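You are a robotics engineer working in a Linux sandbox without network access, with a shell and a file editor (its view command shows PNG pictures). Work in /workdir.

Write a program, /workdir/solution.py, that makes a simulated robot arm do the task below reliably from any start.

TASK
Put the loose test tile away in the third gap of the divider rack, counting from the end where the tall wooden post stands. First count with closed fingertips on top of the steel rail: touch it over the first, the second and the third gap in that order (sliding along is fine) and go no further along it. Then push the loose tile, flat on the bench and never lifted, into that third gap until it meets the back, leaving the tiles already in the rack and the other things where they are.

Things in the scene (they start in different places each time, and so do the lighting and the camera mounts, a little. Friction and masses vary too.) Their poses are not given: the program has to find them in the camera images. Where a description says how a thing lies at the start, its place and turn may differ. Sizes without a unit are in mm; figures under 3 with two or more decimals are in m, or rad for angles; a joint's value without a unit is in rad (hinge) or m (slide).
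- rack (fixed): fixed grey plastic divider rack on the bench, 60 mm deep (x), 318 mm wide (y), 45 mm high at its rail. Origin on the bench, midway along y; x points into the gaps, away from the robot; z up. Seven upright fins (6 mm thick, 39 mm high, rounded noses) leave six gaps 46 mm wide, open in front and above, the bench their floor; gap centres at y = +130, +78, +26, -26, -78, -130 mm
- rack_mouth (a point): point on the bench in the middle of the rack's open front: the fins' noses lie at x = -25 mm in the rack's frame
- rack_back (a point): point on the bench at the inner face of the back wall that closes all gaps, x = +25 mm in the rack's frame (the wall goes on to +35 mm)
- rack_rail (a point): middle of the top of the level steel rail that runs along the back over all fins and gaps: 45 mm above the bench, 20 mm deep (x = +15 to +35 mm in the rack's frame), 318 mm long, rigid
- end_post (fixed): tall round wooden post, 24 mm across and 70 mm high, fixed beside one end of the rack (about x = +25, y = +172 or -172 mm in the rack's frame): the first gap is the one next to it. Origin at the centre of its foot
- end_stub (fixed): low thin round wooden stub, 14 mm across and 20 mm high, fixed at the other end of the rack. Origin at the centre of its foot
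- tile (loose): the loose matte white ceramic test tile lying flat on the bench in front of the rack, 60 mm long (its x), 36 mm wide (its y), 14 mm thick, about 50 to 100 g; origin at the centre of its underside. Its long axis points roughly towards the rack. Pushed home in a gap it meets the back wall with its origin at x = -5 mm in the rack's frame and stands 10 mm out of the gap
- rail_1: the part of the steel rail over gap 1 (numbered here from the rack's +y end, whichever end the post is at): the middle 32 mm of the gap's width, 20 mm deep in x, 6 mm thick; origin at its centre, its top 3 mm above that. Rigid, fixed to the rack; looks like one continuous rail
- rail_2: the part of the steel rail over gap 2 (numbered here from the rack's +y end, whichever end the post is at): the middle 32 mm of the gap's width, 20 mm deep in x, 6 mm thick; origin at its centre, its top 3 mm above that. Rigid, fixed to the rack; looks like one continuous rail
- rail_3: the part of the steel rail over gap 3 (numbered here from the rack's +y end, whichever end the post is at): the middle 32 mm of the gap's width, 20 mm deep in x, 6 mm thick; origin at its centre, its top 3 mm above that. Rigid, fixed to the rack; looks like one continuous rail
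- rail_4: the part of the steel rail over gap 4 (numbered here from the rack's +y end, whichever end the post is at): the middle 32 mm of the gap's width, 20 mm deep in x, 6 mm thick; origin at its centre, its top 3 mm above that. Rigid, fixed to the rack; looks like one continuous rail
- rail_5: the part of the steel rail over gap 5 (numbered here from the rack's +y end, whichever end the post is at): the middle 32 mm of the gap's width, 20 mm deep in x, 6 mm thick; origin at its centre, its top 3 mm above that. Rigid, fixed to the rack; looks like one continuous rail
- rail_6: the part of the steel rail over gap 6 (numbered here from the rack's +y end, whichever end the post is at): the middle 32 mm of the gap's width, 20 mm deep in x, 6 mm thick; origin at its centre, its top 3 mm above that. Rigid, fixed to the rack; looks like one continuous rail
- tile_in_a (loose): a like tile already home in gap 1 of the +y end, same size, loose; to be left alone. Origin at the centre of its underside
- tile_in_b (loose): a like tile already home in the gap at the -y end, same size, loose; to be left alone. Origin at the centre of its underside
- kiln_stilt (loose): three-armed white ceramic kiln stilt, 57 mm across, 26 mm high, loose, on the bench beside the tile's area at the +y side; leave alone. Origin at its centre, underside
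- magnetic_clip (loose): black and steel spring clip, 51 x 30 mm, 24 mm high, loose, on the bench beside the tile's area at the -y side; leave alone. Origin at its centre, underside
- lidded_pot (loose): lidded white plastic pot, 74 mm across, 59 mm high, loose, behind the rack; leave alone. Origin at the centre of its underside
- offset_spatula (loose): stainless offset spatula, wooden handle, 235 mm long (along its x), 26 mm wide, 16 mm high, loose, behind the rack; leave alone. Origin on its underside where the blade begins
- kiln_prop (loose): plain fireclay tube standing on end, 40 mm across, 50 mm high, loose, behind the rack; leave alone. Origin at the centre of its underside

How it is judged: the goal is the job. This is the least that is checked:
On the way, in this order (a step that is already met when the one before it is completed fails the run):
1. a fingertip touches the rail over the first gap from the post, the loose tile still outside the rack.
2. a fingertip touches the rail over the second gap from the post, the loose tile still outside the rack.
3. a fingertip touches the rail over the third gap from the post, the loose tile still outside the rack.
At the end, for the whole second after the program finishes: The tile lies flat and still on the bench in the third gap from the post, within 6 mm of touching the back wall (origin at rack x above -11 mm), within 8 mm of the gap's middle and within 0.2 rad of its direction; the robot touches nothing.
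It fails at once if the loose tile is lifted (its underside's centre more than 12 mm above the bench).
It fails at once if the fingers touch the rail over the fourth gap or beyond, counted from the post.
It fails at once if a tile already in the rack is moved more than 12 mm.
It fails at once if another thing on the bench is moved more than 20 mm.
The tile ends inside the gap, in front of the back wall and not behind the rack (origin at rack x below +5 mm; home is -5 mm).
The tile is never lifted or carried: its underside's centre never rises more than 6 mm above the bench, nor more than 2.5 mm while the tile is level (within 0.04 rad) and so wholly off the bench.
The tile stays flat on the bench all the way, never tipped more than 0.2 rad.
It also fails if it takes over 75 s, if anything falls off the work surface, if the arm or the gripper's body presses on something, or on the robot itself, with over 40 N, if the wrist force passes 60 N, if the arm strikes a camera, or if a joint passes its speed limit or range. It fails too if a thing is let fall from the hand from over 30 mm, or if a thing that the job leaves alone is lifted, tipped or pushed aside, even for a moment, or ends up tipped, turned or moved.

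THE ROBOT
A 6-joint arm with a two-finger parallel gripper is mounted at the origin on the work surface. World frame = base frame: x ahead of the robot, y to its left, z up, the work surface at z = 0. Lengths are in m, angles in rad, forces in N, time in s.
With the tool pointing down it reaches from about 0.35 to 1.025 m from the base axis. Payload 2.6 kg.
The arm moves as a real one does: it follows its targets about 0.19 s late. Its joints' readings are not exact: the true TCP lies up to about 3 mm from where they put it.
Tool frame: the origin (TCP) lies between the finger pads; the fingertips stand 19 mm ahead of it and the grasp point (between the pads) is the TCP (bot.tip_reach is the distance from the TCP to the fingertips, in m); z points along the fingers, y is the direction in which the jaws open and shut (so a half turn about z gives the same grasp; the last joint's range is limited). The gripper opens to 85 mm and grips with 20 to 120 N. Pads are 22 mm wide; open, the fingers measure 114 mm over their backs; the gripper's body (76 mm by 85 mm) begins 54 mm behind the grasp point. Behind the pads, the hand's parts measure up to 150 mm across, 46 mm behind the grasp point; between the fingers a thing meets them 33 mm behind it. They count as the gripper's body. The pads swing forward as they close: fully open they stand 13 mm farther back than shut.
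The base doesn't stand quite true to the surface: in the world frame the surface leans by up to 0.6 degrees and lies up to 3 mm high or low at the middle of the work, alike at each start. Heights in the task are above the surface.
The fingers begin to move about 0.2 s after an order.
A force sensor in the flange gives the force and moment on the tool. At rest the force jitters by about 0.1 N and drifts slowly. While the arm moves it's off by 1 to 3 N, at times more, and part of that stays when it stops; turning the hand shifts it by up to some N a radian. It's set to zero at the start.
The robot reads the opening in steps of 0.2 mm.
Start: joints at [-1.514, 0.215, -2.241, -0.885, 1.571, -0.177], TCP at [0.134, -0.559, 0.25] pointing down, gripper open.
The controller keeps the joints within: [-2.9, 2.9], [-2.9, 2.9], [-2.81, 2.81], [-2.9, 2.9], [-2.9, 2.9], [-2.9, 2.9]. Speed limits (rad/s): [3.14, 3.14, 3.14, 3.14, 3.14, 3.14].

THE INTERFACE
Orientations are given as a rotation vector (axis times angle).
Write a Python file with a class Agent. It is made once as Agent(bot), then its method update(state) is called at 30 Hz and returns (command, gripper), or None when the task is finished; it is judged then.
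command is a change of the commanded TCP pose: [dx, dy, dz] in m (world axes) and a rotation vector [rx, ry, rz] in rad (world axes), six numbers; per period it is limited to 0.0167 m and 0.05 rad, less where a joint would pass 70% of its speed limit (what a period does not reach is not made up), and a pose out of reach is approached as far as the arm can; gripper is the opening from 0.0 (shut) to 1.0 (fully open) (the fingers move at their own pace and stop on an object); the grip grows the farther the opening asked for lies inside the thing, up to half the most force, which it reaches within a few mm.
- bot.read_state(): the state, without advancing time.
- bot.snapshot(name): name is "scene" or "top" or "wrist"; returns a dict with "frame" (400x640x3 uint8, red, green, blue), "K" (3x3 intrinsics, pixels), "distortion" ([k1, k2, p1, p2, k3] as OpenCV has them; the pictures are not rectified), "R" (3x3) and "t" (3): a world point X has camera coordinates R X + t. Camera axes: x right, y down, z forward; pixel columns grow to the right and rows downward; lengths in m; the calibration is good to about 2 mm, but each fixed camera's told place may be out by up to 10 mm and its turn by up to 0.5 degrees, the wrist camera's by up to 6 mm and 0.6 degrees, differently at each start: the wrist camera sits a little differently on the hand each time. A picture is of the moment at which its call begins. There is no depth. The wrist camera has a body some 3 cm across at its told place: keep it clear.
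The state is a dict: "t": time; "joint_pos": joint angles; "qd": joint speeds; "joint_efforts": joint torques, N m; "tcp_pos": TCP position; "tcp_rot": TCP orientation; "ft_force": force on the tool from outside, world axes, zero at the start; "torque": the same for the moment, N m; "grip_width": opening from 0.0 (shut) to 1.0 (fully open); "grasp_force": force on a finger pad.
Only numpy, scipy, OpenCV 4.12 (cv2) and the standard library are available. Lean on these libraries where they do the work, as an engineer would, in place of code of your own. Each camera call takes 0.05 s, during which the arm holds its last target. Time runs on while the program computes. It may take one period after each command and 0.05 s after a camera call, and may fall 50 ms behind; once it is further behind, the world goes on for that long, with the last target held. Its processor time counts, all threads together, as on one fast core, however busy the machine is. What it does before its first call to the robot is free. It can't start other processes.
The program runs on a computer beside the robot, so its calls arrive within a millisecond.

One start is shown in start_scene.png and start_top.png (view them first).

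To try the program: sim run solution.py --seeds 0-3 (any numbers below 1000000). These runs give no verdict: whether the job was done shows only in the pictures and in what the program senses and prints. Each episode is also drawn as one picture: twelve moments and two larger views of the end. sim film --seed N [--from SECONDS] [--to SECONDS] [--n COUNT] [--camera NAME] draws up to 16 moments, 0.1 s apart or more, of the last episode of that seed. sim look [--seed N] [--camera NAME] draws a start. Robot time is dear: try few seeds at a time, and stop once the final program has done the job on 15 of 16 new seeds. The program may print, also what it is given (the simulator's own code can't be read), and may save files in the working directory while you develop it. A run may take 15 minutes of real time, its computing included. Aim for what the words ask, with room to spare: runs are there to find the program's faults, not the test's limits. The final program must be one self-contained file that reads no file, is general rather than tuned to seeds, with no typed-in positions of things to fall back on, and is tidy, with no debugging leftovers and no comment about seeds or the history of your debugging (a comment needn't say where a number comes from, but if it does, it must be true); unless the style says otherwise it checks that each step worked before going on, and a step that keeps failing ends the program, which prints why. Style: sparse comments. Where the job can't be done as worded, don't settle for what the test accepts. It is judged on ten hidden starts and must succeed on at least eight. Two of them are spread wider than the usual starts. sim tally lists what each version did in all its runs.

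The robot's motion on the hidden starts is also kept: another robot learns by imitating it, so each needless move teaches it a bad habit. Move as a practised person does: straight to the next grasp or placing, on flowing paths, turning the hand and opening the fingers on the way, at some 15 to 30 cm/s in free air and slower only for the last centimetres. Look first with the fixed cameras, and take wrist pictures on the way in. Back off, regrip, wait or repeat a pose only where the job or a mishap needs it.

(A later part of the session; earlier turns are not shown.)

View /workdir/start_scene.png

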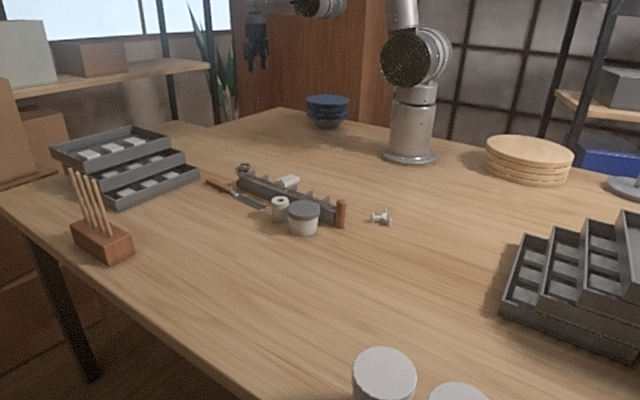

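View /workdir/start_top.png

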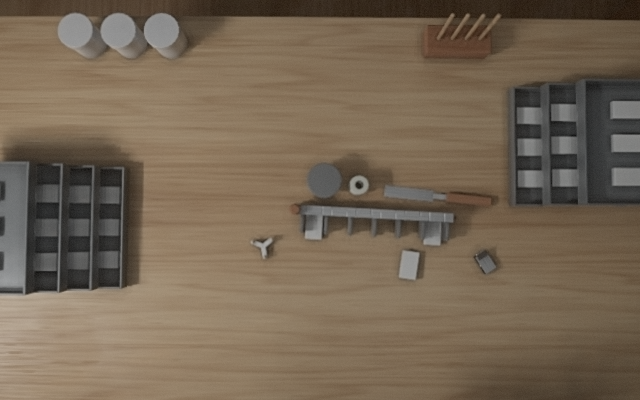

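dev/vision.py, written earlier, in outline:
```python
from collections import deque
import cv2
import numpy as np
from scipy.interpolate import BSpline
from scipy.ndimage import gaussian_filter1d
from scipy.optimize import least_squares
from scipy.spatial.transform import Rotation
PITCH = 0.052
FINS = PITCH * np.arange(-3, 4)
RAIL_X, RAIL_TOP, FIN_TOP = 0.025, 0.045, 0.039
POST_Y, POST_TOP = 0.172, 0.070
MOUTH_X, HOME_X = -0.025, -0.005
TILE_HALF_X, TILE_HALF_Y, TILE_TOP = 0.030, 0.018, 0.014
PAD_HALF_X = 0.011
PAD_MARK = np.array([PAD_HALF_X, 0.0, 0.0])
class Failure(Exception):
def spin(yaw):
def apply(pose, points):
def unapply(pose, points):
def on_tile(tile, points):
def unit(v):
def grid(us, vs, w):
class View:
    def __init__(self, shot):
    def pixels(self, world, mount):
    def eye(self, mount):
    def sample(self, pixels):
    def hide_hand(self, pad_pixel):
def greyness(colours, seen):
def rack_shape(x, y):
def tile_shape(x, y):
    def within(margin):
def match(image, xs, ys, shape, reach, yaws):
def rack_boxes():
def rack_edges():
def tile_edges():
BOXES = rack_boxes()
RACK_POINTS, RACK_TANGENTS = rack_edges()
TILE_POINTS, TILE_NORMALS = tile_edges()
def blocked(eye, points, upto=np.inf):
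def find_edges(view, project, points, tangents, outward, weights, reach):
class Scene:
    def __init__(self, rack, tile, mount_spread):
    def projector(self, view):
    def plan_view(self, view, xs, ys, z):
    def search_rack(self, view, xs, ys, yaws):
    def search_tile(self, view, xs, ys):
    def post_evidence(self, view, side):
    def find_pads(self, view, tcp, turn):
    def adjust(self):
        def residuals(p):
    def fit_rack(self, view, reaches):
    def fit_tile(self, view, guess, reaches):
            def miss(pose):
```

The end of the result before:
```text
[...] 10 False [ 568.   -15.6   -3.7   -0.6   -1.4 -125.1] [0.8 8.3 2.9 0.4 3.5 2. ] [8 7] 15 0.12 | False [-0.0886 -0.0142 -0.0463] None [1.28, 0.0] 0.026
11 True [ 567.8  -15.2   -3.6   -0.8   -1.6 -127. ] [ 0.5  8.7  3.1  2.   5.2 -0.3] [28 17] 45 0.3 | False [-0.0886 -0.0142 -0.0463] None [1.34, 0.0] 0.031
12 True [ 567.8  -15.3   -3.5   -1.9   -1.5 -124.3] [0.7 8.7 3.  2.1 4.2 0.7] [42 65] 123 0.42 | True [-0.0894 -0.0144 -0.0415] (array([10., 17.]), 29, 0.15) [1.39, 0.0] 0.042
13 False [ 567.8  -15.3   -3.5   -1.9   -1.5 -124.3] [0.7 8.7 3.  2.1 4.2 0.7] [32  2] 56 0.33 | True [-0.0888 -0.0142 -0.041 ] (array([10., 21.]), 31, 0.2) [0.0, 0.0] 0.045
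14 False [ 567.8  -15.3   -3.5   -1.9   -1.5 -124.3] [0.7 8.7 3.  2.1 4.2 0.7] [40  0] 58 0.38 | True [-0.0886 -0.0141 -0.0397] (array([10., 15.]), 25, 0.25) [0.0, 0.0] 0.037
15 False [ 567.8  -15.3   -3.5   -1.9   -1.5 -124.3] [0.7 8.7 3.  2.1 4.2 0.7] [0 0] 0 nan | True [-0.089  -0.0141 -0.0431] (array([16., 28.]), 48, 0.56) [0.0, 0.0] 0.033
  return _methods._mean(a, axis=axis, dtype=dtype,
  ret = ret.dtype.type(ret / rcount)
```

```bash
cd /workdir; cat > dev/cal.py <<'E'
exec(open('/workdir/dev/vision.py').read())
import pickle
class Agent:
    def __init__(s,bot):
        s.bot=bot; s.g=s.run(); s.log=[]; s.shots=[]; s.grip=0.
    def update(s,st):
        s.st=st
        try: p=next(s.g)
        except StopIteration:
            pickle.dump((s.log,s.shots),open('/workdir/dev/c_%d.pkl'%(s.id*1000),'wb')); return None
        d=np.clip(p-s.p,-.016,.016); s.p=s.p+d
        s.log.append(np.r_[st['t'],s.p,st['tcp_pos'],st['ft_force'],st['grip_width'],st['joint_pos']])
        return np.r_[d[:3],0,0,d[3]*1],s.grip
    def snap(s,tag,n='wrist'):
        st=s.bot.read_state(); c=s.bot.snapshot(n); s.shots.append((tag,c,st)); v=View(c)
        if n=='wrist' and s.sc.pad: v.hide_hand(s.sc.pad[2])
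        return v
    def move(s,x,y,z,yaw,T,wait=0):
        p=np.r_[apply(s.sc.rack,np.array([x,y,z+.019])),yaw+s.sc.rack[5]]
        p0=s.p.copy(); n=int(max(T*30,abs(p[3]-p0[3])*1.55/.016))
        for i in range(1,n+1):
            u=i/n; u=u*u*(3-2*u); yield p0+(p-p0)*u
        for i in range(int(wait*30)): yield p
    def run(s):
        x=Rotation.from_rotvec(s.st['tcp_rot']).as_matrix()[:,0]; s.p=np.array([.134,-.559,.25,np.arctan2(x[1],x[0])])
        r,t,side,_=survey(s.snap('top','top')); s.id=r[0]; sc=s.sc=Scene(r,t,(.005,.005))
        yield from s.move(-.04,0,.15,0,3,.4)
        v=s.snap('y0'); sc.find_pads(v,s.st['tcp_pos'],Rotation.from_rotvec(s.st['tcp_rot']).as_matrix()); v.hide_hand(sc.pad[2])
        sc.search_rack(v,np.arange(-.1,.1,.003),np.arange(-.225,.225,.003),[0]); sc.fit_rack(v,(.008,.004,.003)); sc.fit_tile(v,sc.tile,(.005,.003))
        for a in (.9,-.9):
            yield from s.move(-.04,0,.15,a,1,.4); s.snap('y')
        x,y,th=sc.tile; sg=1 if y>0 else -1
        yield from s.move(*on_tile(sc.tile,[0,sg*.042,.05]),th,1.5)
        yield from s.move(*on_tile(sc.tile,[0,sg*.042,.004]),th,.7,.3); s.snap('pre')
        yield from s.move(*on_tile([x,y-sg*.05,0],[0,sg*.028,.004]),0,1.5,.4); s.snap('side')
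        y-=sg*.05
        yield from s.move(x,y+sg*.045,.004,0,.4)
        yield from s.move(x-.058,y+sg*.045,.004,0,.6); s.grip=.17
        yield from s.move(x-.058,y,.004,0,.6,.4); v=s.snap('behind'); sc.fit_tile(v,[x,y,0],(.009,.004,.003)); x,y,th=sc.tile
        yield from s.move(x-.041+.015,y,.004,0,1,.4); s.snap('rear')
        yield from s.move(x-.055,y,.004,0,.5,.4); s.snap('back')
E
sim run dev/cal.py --seeds 0,6,11
```

```text
seed 0: ran (25.95 s)
  peaks (forces smoothed over 0.04 s; joint_speed as a share of its limit): {'wrist_N': 1.42, 'joint_speed': 0.18}
seed 6: ran (26.38 s)
  peaks (forces smoothed over 0.04 s; joint_speed as a share of its limit): {'wrist_N': 1.45, 'joint_speed': 0.26}
seed 11: ran (25.02 s)
  peaks (forces smoothed over 0.04 s; joint_speed as a share of its limit): {'wrist_N': 1.65, 'joint_speed': 0.19}
seed 0 drawn, picture: /workdir/pics/film_7_0.png
seed 6 drawn, picture: /workdir/pics/film_7_6.png
seed 11 drawn, picture: /workdir/pics/film_7_11.png
3 run
```

```bash
cd /workdir; cat > dev/t2.py <<'E'
import pickle,glob,time,sys
sys.path.insert(0,'dev'); from vision import *
np.set_printoptions(precision=4,suppress=True,linewidth=200)
ims=[]
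for f in sorted(glob.glob('dev/c_*')):
    log,sh=pickle.load(open(f,'rb')); log=np.array(log)
    r,tl,s,_=survey(View(sh[0][1])); print(f,r,tl,s,'off',log[-1,5:8]-log[-1,1:4],Rotation.from_rotvec(sh[-1][2]['tcp_rot']).as_euler('xyz'),log[-1,4])
    k=np.argmin(np.hypot(log[200:,5],log[200:,6]))+200; print('minr',np.hypot(*log[k,5:7]),log[k,-6:])
    for usepad in (0,1):
      sc=Scene(r,tl,(.005,.005))
      for i,(n,c,st) in enumerate(sh[1:]):
        v=View(c); turn=Rotation.from_rotvec(st['tcp_rot']).as_matrix()
        if i==0:
            sc.find_pads(v,st['tcp_pos'],turn); pad=sc.pad; print(sc.last,pad[2])
            if not usepad: sc.pad=None; sc.mount_spread[:3]=.02
            sc.search_rack(v,np.arange(-.1,.1,.003),np.arange(-.225,.225,.003),[0])
        v.hide_hand(pad[2])
        if i<3:
            ok=sc.fit_rack(v,(.012,.008,.004,.003)); print(n,ok,sc.last,sc.rack,sc.mount, 'padpix',pad[0].pixels(pad[1],sc.mount))
        else:
            tip=unapply(sc.rack,st['tcp_pos']+turn@[0,0,.019])
            g=sc.tile.copy()
            if n=='side': g=np.array([g[0],tip[1]+np.sign(g[1]-t0[1])*.028,0])
            if n=='rear': g[0]=tip[0]+.041
            t0=tip
            ok=sc.fit_tile(v,g,(.008,.004,.003)); print(n,ok,sc.last,'tile',sc.tile,'tip-tile',tip-[*sc.tile[:2],0],st['grip_width'])
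            if usepad and n in('side','behind','rear'):
                im=c['frame'][...,::-1].copy()
                for p in sc.projector(v)(on_tile(sc.tile,TILE_POINTS)): cv2.circle(im,tuple(np.int32(p+.5)),1,(0,0,255),-1)
                ims.append(im)
cv2.imwrite('dev/m.png',np.vstack([np.hstack(ims[i:i+3]) for i in (0,3,6)]))
E
OMP_NUM_THREADS=1 python dev/t2.py
```

View /workdir/dev/m.png

```text
dev/c_512.pkl [ 0.5122  0.0709  0.0013 -0.0001  0.0001 -0.0361] [-0.0791 -0.1083  0.1623] 1 off [0.0018 0.0003 0.0002] [ 3.1411 -0.0024 -0.03  ] -0.030135325895038822
minr 0.3742829540176675 [-0.2147  1.2365 -2.8097 -2.4781  1.5708 -0.1849]
0.811273992061615 [385.0144 278.9875]
y0 True (array([50, 26,  0]), 87, np.float64(0.23873402331368446)) [ 0.5098  0.0698 -0.      0.0006 -0.0003 -0.03  ] [ 0.     -0.      0.      0.0003 -0.0006 -0.0002] padpix [376.6075 263.1458]
y True (array([44, 64,  0]), 122, np.float64(0.2579191671781341)) [ 0.5133  0.0721  0.      0.0003 -0.0003 -0.0307] [ 0.0023  0.003   0.0009 -0.0006 -0.0003 -0.0001] padpix [381.862  270.1799]
y True (array([51, 52,  0]), 119, np.float64(0.27724077111292145)) [ 0.5136  0.0712 -0.      0.0003 -0.0008 -0.0317] [ 0.0015  0.0027  0.0007 -0.0003 -0.0004 -0.0003] padpix [379.9038 269.6013]
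pre True (array([ 9., 23.,  0.]), 33, np.float64(0.14815757309824332)) tile [-0.0755 -0.1063  0.1663] tip-tile [ 0.0046 -0.0408  0.0028] 0.0
side False (array([ 9., 23.,  0.]), 33, np.float64(0.14815757309824332)) tile [-0.0755 -0.1063  0.1663] tip-tile [-0.0012  0.0223  0.0025] -0.0
behind False (array([3., 9., 0.]), 19, np.float64(1.0108622636850697)) tile [-0.0755 -0.1063  0.1663] tip-tile [-0.0604  0.0503  0.0022] 0.1689695550351288
rear False (array([1., 8., 0.]), 16, np.float64(0.906267733898993)) tile [-0.0755 -0.1063  0.1663] tip-tile [-0.0361  0.0526  0.0024] 0.1689695550351288
back False (array([1., 8., 0.]), 16, np.float64(0.906267733898993)) tile [-0.0755 -0.1063  0.1663] tip-tile [-0.063   0.053   0.0024] 0.1689695550351288
0.811273992061615 [385.0144 278.9875]
y0 True (array([51, 26,  0]), 87, np.float64(0.2330655907577675)) [ 0.5164  0.0731 -0.0019  0.0008 -0.0004 -0.0301] [ 0.0035  0.0065  0.0003 -0.0007 -0.0003 -0.0002] padpix [384.9558 278.8634]
y True (array([43, 64,  0]), 122, np.float64(0.2661302973522862)) [ 0.5133  0.0722 -0.006  -0.0002 -0.0002 -0.0305] [ 0.0026  0.0054 -0.0046  0.0006 -0.0009 -0.0002] padpix [384.8178 278.5974]
y True (array([51, 58,  0]), 119, np.float64(0.39532956623022697)) [ 0.5136  0.0712 -0.0068 -0.0014 -0.0006 -0.0312] [ 0.0025  0.0052 -0.0059  0.0003 -0.0039 -0.0011] padpix [384.3083 278.7086]
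pre True (array([ 9., 23.,  0.]), 34, np.float64(0.2678025335220116)) tile [-0.0756 -0.1058  0.1683] tip-tile [ 0.0046 -0.0412  0.0093] 0.0
side False (array([4., 6., 0.]), 12, np.float64(0.6273609808341434)) tile [-0.0756 -0.1058  0.1683] tip-tile [-0.0012  0.0219  0.0092] -0.0
behind False (array([4., 1., 0.]), 13, np.float64(2.2781588816851817)) tile [-0.0756 -0.1058  0.1683] tip-tile [-0.0603  0.0499  0.0089] 0.1689695550351288
rear False (array([4., 1., 0.]), 13, np.float64(2.2781588816851817)) tile [-0.0756 -0.1058  0.1683] tip-tile [-0.036   0.0521  0.0091] 0.1689695550351288
back False (array([4., 1., 0.]), 13, np.float64(2.2781588816851817)) tile [-0.0756 -0.1058  0.1683] tip-tile [-0.063   0.0526  0.0091] 0.1689695550351288
dev/c_552.pkl [ 0.5528 -0.0076  0.0007  0.0002 -0.0002 -0.138 ] [-0.0843  0.0357 -0.1967] -1 off [0.0008 0.0001 0.0007] [ 3.1414 -0.0016 -0.1378] -0.1377218908612753
minr 0.4180747302954975 [-0.2537  1.0566 -2.6997 -2.1872  1.5708 -0.1161]
0.7459045052528381 [381.2759 283.6455]
y0 True (array([45, 25,  0]), 84, np.float64(0.4790380489357532)) [ 0.5537 -0.0096 -0.0002 -0.0029 -0.     -0.1374] [-0.     -0.0016  0.0048  0.0002  0.0027  0.0009] padpix [375.6737 257.4397]
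y True (array([50, 68,  0]), 125, np.float64(0.25950449748233695)) [ 0.5615 -0.008  -0.0002 -0.0022 -0.0001 -0.1371] [0.0026 0.0056 0.0067 0.0004 0.0024 0.0008] padpix [380.8332 273.0959]
y True (array([54, 26,  0]), 80, np.float64(0.3403391061416259)) [ 0.5616 -0.0081 -0.0002 -0.0035 -0.0003 -0.1366] [0.0024 0.0059 0.0072 0.0018 0.0032 0.0011] padpix [380.2758 273.2129]
pre True (array([10., 13.,  0.]), 23, np.float64(0.2468191709821134)) tile [-0.083   0.0373 -0.1883] tip-tile [0.0097 0.0391 0.0007] 0.0
side True (array([10.,  8.,  0.]), 18, np.float64(0.2751296772843268)) tile [-0.0908 -0.0157 -0.3048] tip-tile [0.01   0.0291 0.0002] -0.0
behind True (array([14., 15.,  0.]), 41, np.float64(0.2188803510606632)) tile [-0.0908 -0.0153 -0.3   ] tip-tile [-0.048   0.0009  0.0002] 0.1689695550351288
rear True (array([12., 27.,  0.]), 39, np.float64(0.1739369749857753)) tile [-0.0713 -0.0107 -0.119 ] tip-tile [-0.0438 -0.0049  0.0001] 0.1689695550351288
back True (array([15., 28.,  0.]), 48, np.float64(0.4982090046739793)) tile [-0.071  -0.0104 -0.1124] tip-tile [-0.0719 -0.0047  0.0005] 0.1689695550351288
0.7459045052528381 [381.2759 283.6455]
y0 True (array([45, 24,  0]), 84, np.float64(0.3854310731649474)) [ 0.564  -0.0088 -0.0044 -0.0023 -0.0001 -0.1376] [ 0.0022  0.009   0.0033 -0.0012  0.0024  0.0009] padpix [381.2394 283.4532]
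y True (array([50, 68,  0]), 125, np.float64(0.22344648518905777)) [ 0.5619 -0.0081 -0.0069 -0.0009 -0.0004 -0.1367] [0.0015 0.0086 0.0002 0.0026 0.005  0.0019] padpix [381.7195 283.1109]
y True (array([54, 26,  0]), 80, np.float64(0.2933631394875712)) [ 0.5618 -0.0081 -0.0073 -0.0022 -0.0005 -0.137 ] [0.0014 0.0088 0.0005 0.0035 0.0063 0.0019] padpix [381.8155 283.0675]
pre True (array([10., 13.,  0.]), 23, np.float64(0.2621458186722095)) tile [-0.0827  0.0369 -0.1875] tip-tile [0.0093 0.0395 0.0077] 0.0
side True (array([10.,  8.,  0.]), 18, np.float64(0.30439030569562675)) tile [-0.0905 -0.0161 -0.3037] tip-tile [0.0096 0.0295 0.0074] -0.0
behind True (array([14., 15.,  0.]), 41, np.float64(0.20952362898761995)) tile [-0.0906 -0.0158 -0.299 ] tip-tile [-0.0483  0.0013  0.0074] 0.1689695550351288
rear True (array([12., 27.,  0.]), 39, np.float64(0.18538686991537875)) tile [-0.0711 -0.0112 -0.1182] tip-tile [-0.0441 -0.0044  0.0073] 0.1689695550351288
back True (array([11., 28.,  0.]), 48, np.float64(0.502864812144739)) tile [-0.0709 -0.011  -0.1083] tip-tile [-0.0722 -0.0041  0.0077] 0.1689695550351288
dev/c_652.pkl [ 0.6527 -0.0605  0.0011  0.0002 -0.0002 -0.1515] [-0.0926  0.0788  0.1224] -1 off [0.0004 0.0001 0.0006] [ 3.1415 -0.0008 -0.1385] -0.1383090285360291
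minr 0.5033909080050797 [-0.2271  0.8941 -2.4836 -1.807   1.5708 -0.0889]
0.7767460346221924 [383.0253 282.4606]
y0 True (array([45, 26,  0]), 79, np.float64(0.33396813433443967)) [ 0.6381 -0.0627 -0.0001  0.0018 -0.0005 -0.1385] [-0.     -0.0004  0.0013  0.0003 -0.0017 -0.0006] padpix [375.636  261.4789]
y True (array([48, 68,  0]), 123, np.float64(0.25313261427248474)) [ 0.6445 -0.0617 -0.0001  0.0022 -0.0004 -0.138 ] [ 0.002   0.0055  0.0032  0.0006 -0.0019 -0.0006] padpix [379.5547 274.4471]
y True (array([47, 63,  0]), 115, np.float64(0.40340685390055975)) [ 0.6448 -0.0623 -0.      0.0025 -0.0009 -0.1382] [ 0.0013  0.0054  0.003   0.0008 -0.0019 -0.0006] padpix [378.0524 274.2564]
pre True (array([10., 13.,  0.]), 25, np.float64(0.2170064645017188)) tile [-0.0898  0.0794  0.1101] tip-tile [-0.0041  0.0423  0.002 ] 0.0
side True (array([10., 10.,  0.]), 21, np.float64(0.13488299137963022)) tile [-0.0914  0.0276 -0.0072] tip-tile [0.0023 0.0307 0.0015] -0.0
behind True (array([20., 27.,  0.]), 48, np.float64(0.33994745222504186)) tile [-0.0919  0.0278 -0.0131] tip-tile [-0.0551  0.0025  0.0016] 0.1689695550351288
rear True (array([10., 26.,  0.]), 37, np.float64(0.13364869231808774)) tile [-0.0743  0.0277 -0.0117] tip-tile [-0.0417  0.0013  0.0015] 0.1689695550351288
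back True (array([18., 25.,  0.]), 48, np.float64(0.34100721986310306)) tile [-0.0742  0.028  -0.0167] tip-tile [-0.0702  0.0014  0.0018] 0.1689695550351288
0.7767460346221924 [383.0253 282.4606]
y0 True (array([46, 26,  0]), 80, np.float64(0.3494300262375593)) [ 0.6469 -0.0609 -0.0028  0.0019 -0.0005 -0.1384] [ 0.003   0.0081  0.0013 -0.0009 -0.0015 -0.0005] padpix [382.9743 282.299 ]
y True (array([48, 68,  0]), 123, np.float64(0.2667910874279188)) [ 0.6445 -0.0615 -0.0058  0.0018 -0.0002 -0.1379] [ 0.0025  0.0075 -0.0023  0.0007 -0.003  -0.0009] padpix [382.7582 282.1452]
y True (array([47, 27,  0]), 76, np.float64(0.3053420628876106)) [ 0.6444 -0.0618 -0.0062  0.002  -0.0007 -0.1373] [ 0.0025  0.0074 -0.0027  0.0009 -0.0037 -0.0009] padpix [382.6965 282.1394]
pre True (array([10., 15.,  0.]), 25, np.float64(0.18496100656168715)) tile [-0.0894  0.0797  0.1096] tip-tile [-0.0039  0.0416  0.0081] 0.0
side True (array([10., 10.,  0.]), 21, np.float64(0.1605864558278192)) tile [-0.091   0.028  -0.0079] tip-tile [0.0023 0.0299 0.0077] -0.0
behind True (array([20., 27.,  0.]), 48, np.float64(0.2975859508380556)) tile [-0.0915  0.0283 -0.0138] tip-tile [-0.0551  0.0018  0.0077] 0.1689695550351288
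rear True (array([10., 27.,  0.]), 37, np.float64(0.12295192633397792)) tile [-0.0739  0.0282 -0.0125] tip-tile [-0.0417  0.0005  0.0076] 0.1689695550351288
back True (array([18., 26.,  0.]), 48, np.float64(0.3305075537048495)) tile [-0.0737  0.0285 -0.0173] tip-tile [-0.0702  0.0007  0.0079] 0.1689695550351288
```

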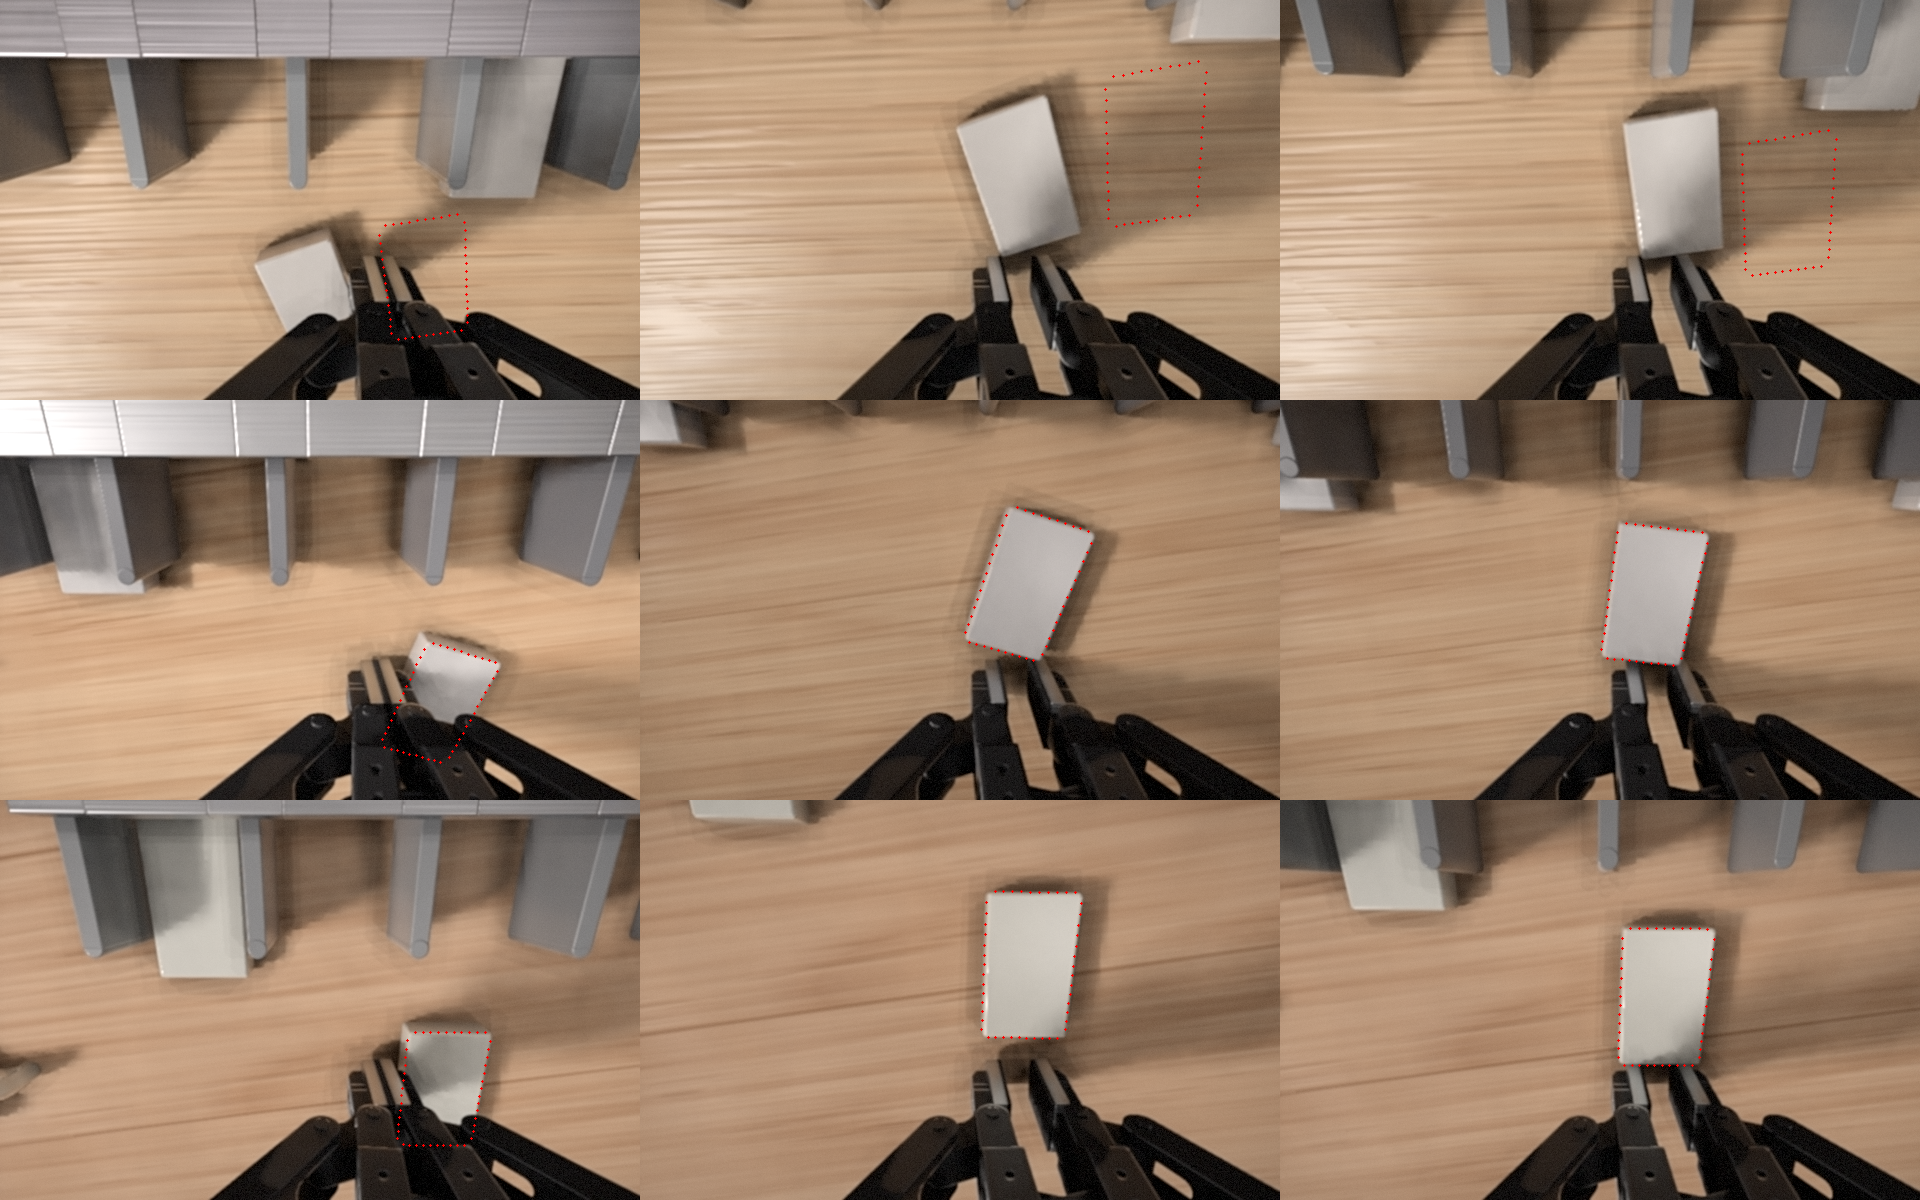

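```bash
cd /workdir; cat > dev/t3.py <<'E'
import pickle,glob,time,sys
sys.path.insert(0,'dev'); from vision import *
np.set_printoptions(precision=4,suppress=True,linewidth=200)
for f in sorted(glob.glob('dev/c_*')):
    log,sh=pickle.load(open(f,'rb')); log=np.array(log)
    r,tl,s,_=survey(View(sh[0][1]))
    sc=Scene(r,tl,(.005,.005))
    for i,(n,c,st) in enumerate(sh[1:4]):
        v=View(c); turn=Rotation.from_rotvec(st['tcp_rot']).as_matrix()
        if i==0:
            sc.find_pads(v,st['tcp_pos'],turn); pad=sc.pad; T=turn; P=st['tcp_pos']
            sc.pad=None; sc.mount_spread[:3]=.05; sc.touches=[np.r_[apply(r,np.array([.025,0,0]))[:2],.042]]
            sc.search_rack(v,np.arange(-.1,.1,.003),np.arange(-.225,.225,.003),[0])
        v.hide_hand(pad[2]); sc.fit_rack(v,(.012,.008,.004,.003))
    for k in range(3): sc.adjust()
    m=least_squares(lambda q:pad[0].pixels(P+T@[q[0],q[1],0],sc.mount)-pad[2],[.011,0]).x
    print(f,sc.rack,sc.mount,m)
    # arm geometry
    q=log[:,-6:]; A=np.c_[np.sin(q[:,1]),np.sin(q[:,1]-q[:,2]),np.ones(len(q))]
    rr=log[:,5]*np.cos(q[:,0])+log[:,6]*np.sin(q[:,0]); print(np.linalg.lstsq(A,rr,rcond=None)[:2])
    A=np.c_[np.cos(q[:,1]),np.cos(q[:,1]-q[:,2]),np.ones(len(q))]; print(np.linalg.lstsq(A,log[:,7],rcond=None)[:2])
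E
OMP_NUM_THREADS=1 python dev/t3.py
```

```text
dev/c_512.pkl [ 0.5136  0.0712 -0.003   0.0003 -0.0007 -0.0317] [ 0.0015  0.0037 -0.0022 -0.0002 -0.0004 -0.0003] [0.0083 0.0018]
(array([0.4361, 0.3686, 0.2382]), array([0.0003]))
(array([0.443 , 0.372 , 0.1051]), array([0.0005]))
dev/c_552.pkl [ 0.5617 -0.0081 -0.003  -0.0037 -0.0002 -0.1368] [0.0023 0.0069 0.0046 0.0018 0.0033 0.0011] [0.0075 0.0002]
(array([0.4378, 0.3697, 0.2379]), array([0.0002]))
(array([0.4435, 0.3708, 0.1035]), array([0.0004]))
dev/c_652.pkl [ 0.6448 -0.0623 -0.003   0.0025 -0.0008 -0.1383] [ 0.0013  0.0064  0.0002  0.0009 -0.0019 -0.0007] [0.0089 0.0017]
(array([0.442 , 0.3727, 0.2358]), array([0.0003]))
(array([0.4497, 0.3598, 0.0883]), array([0.0002]))
```

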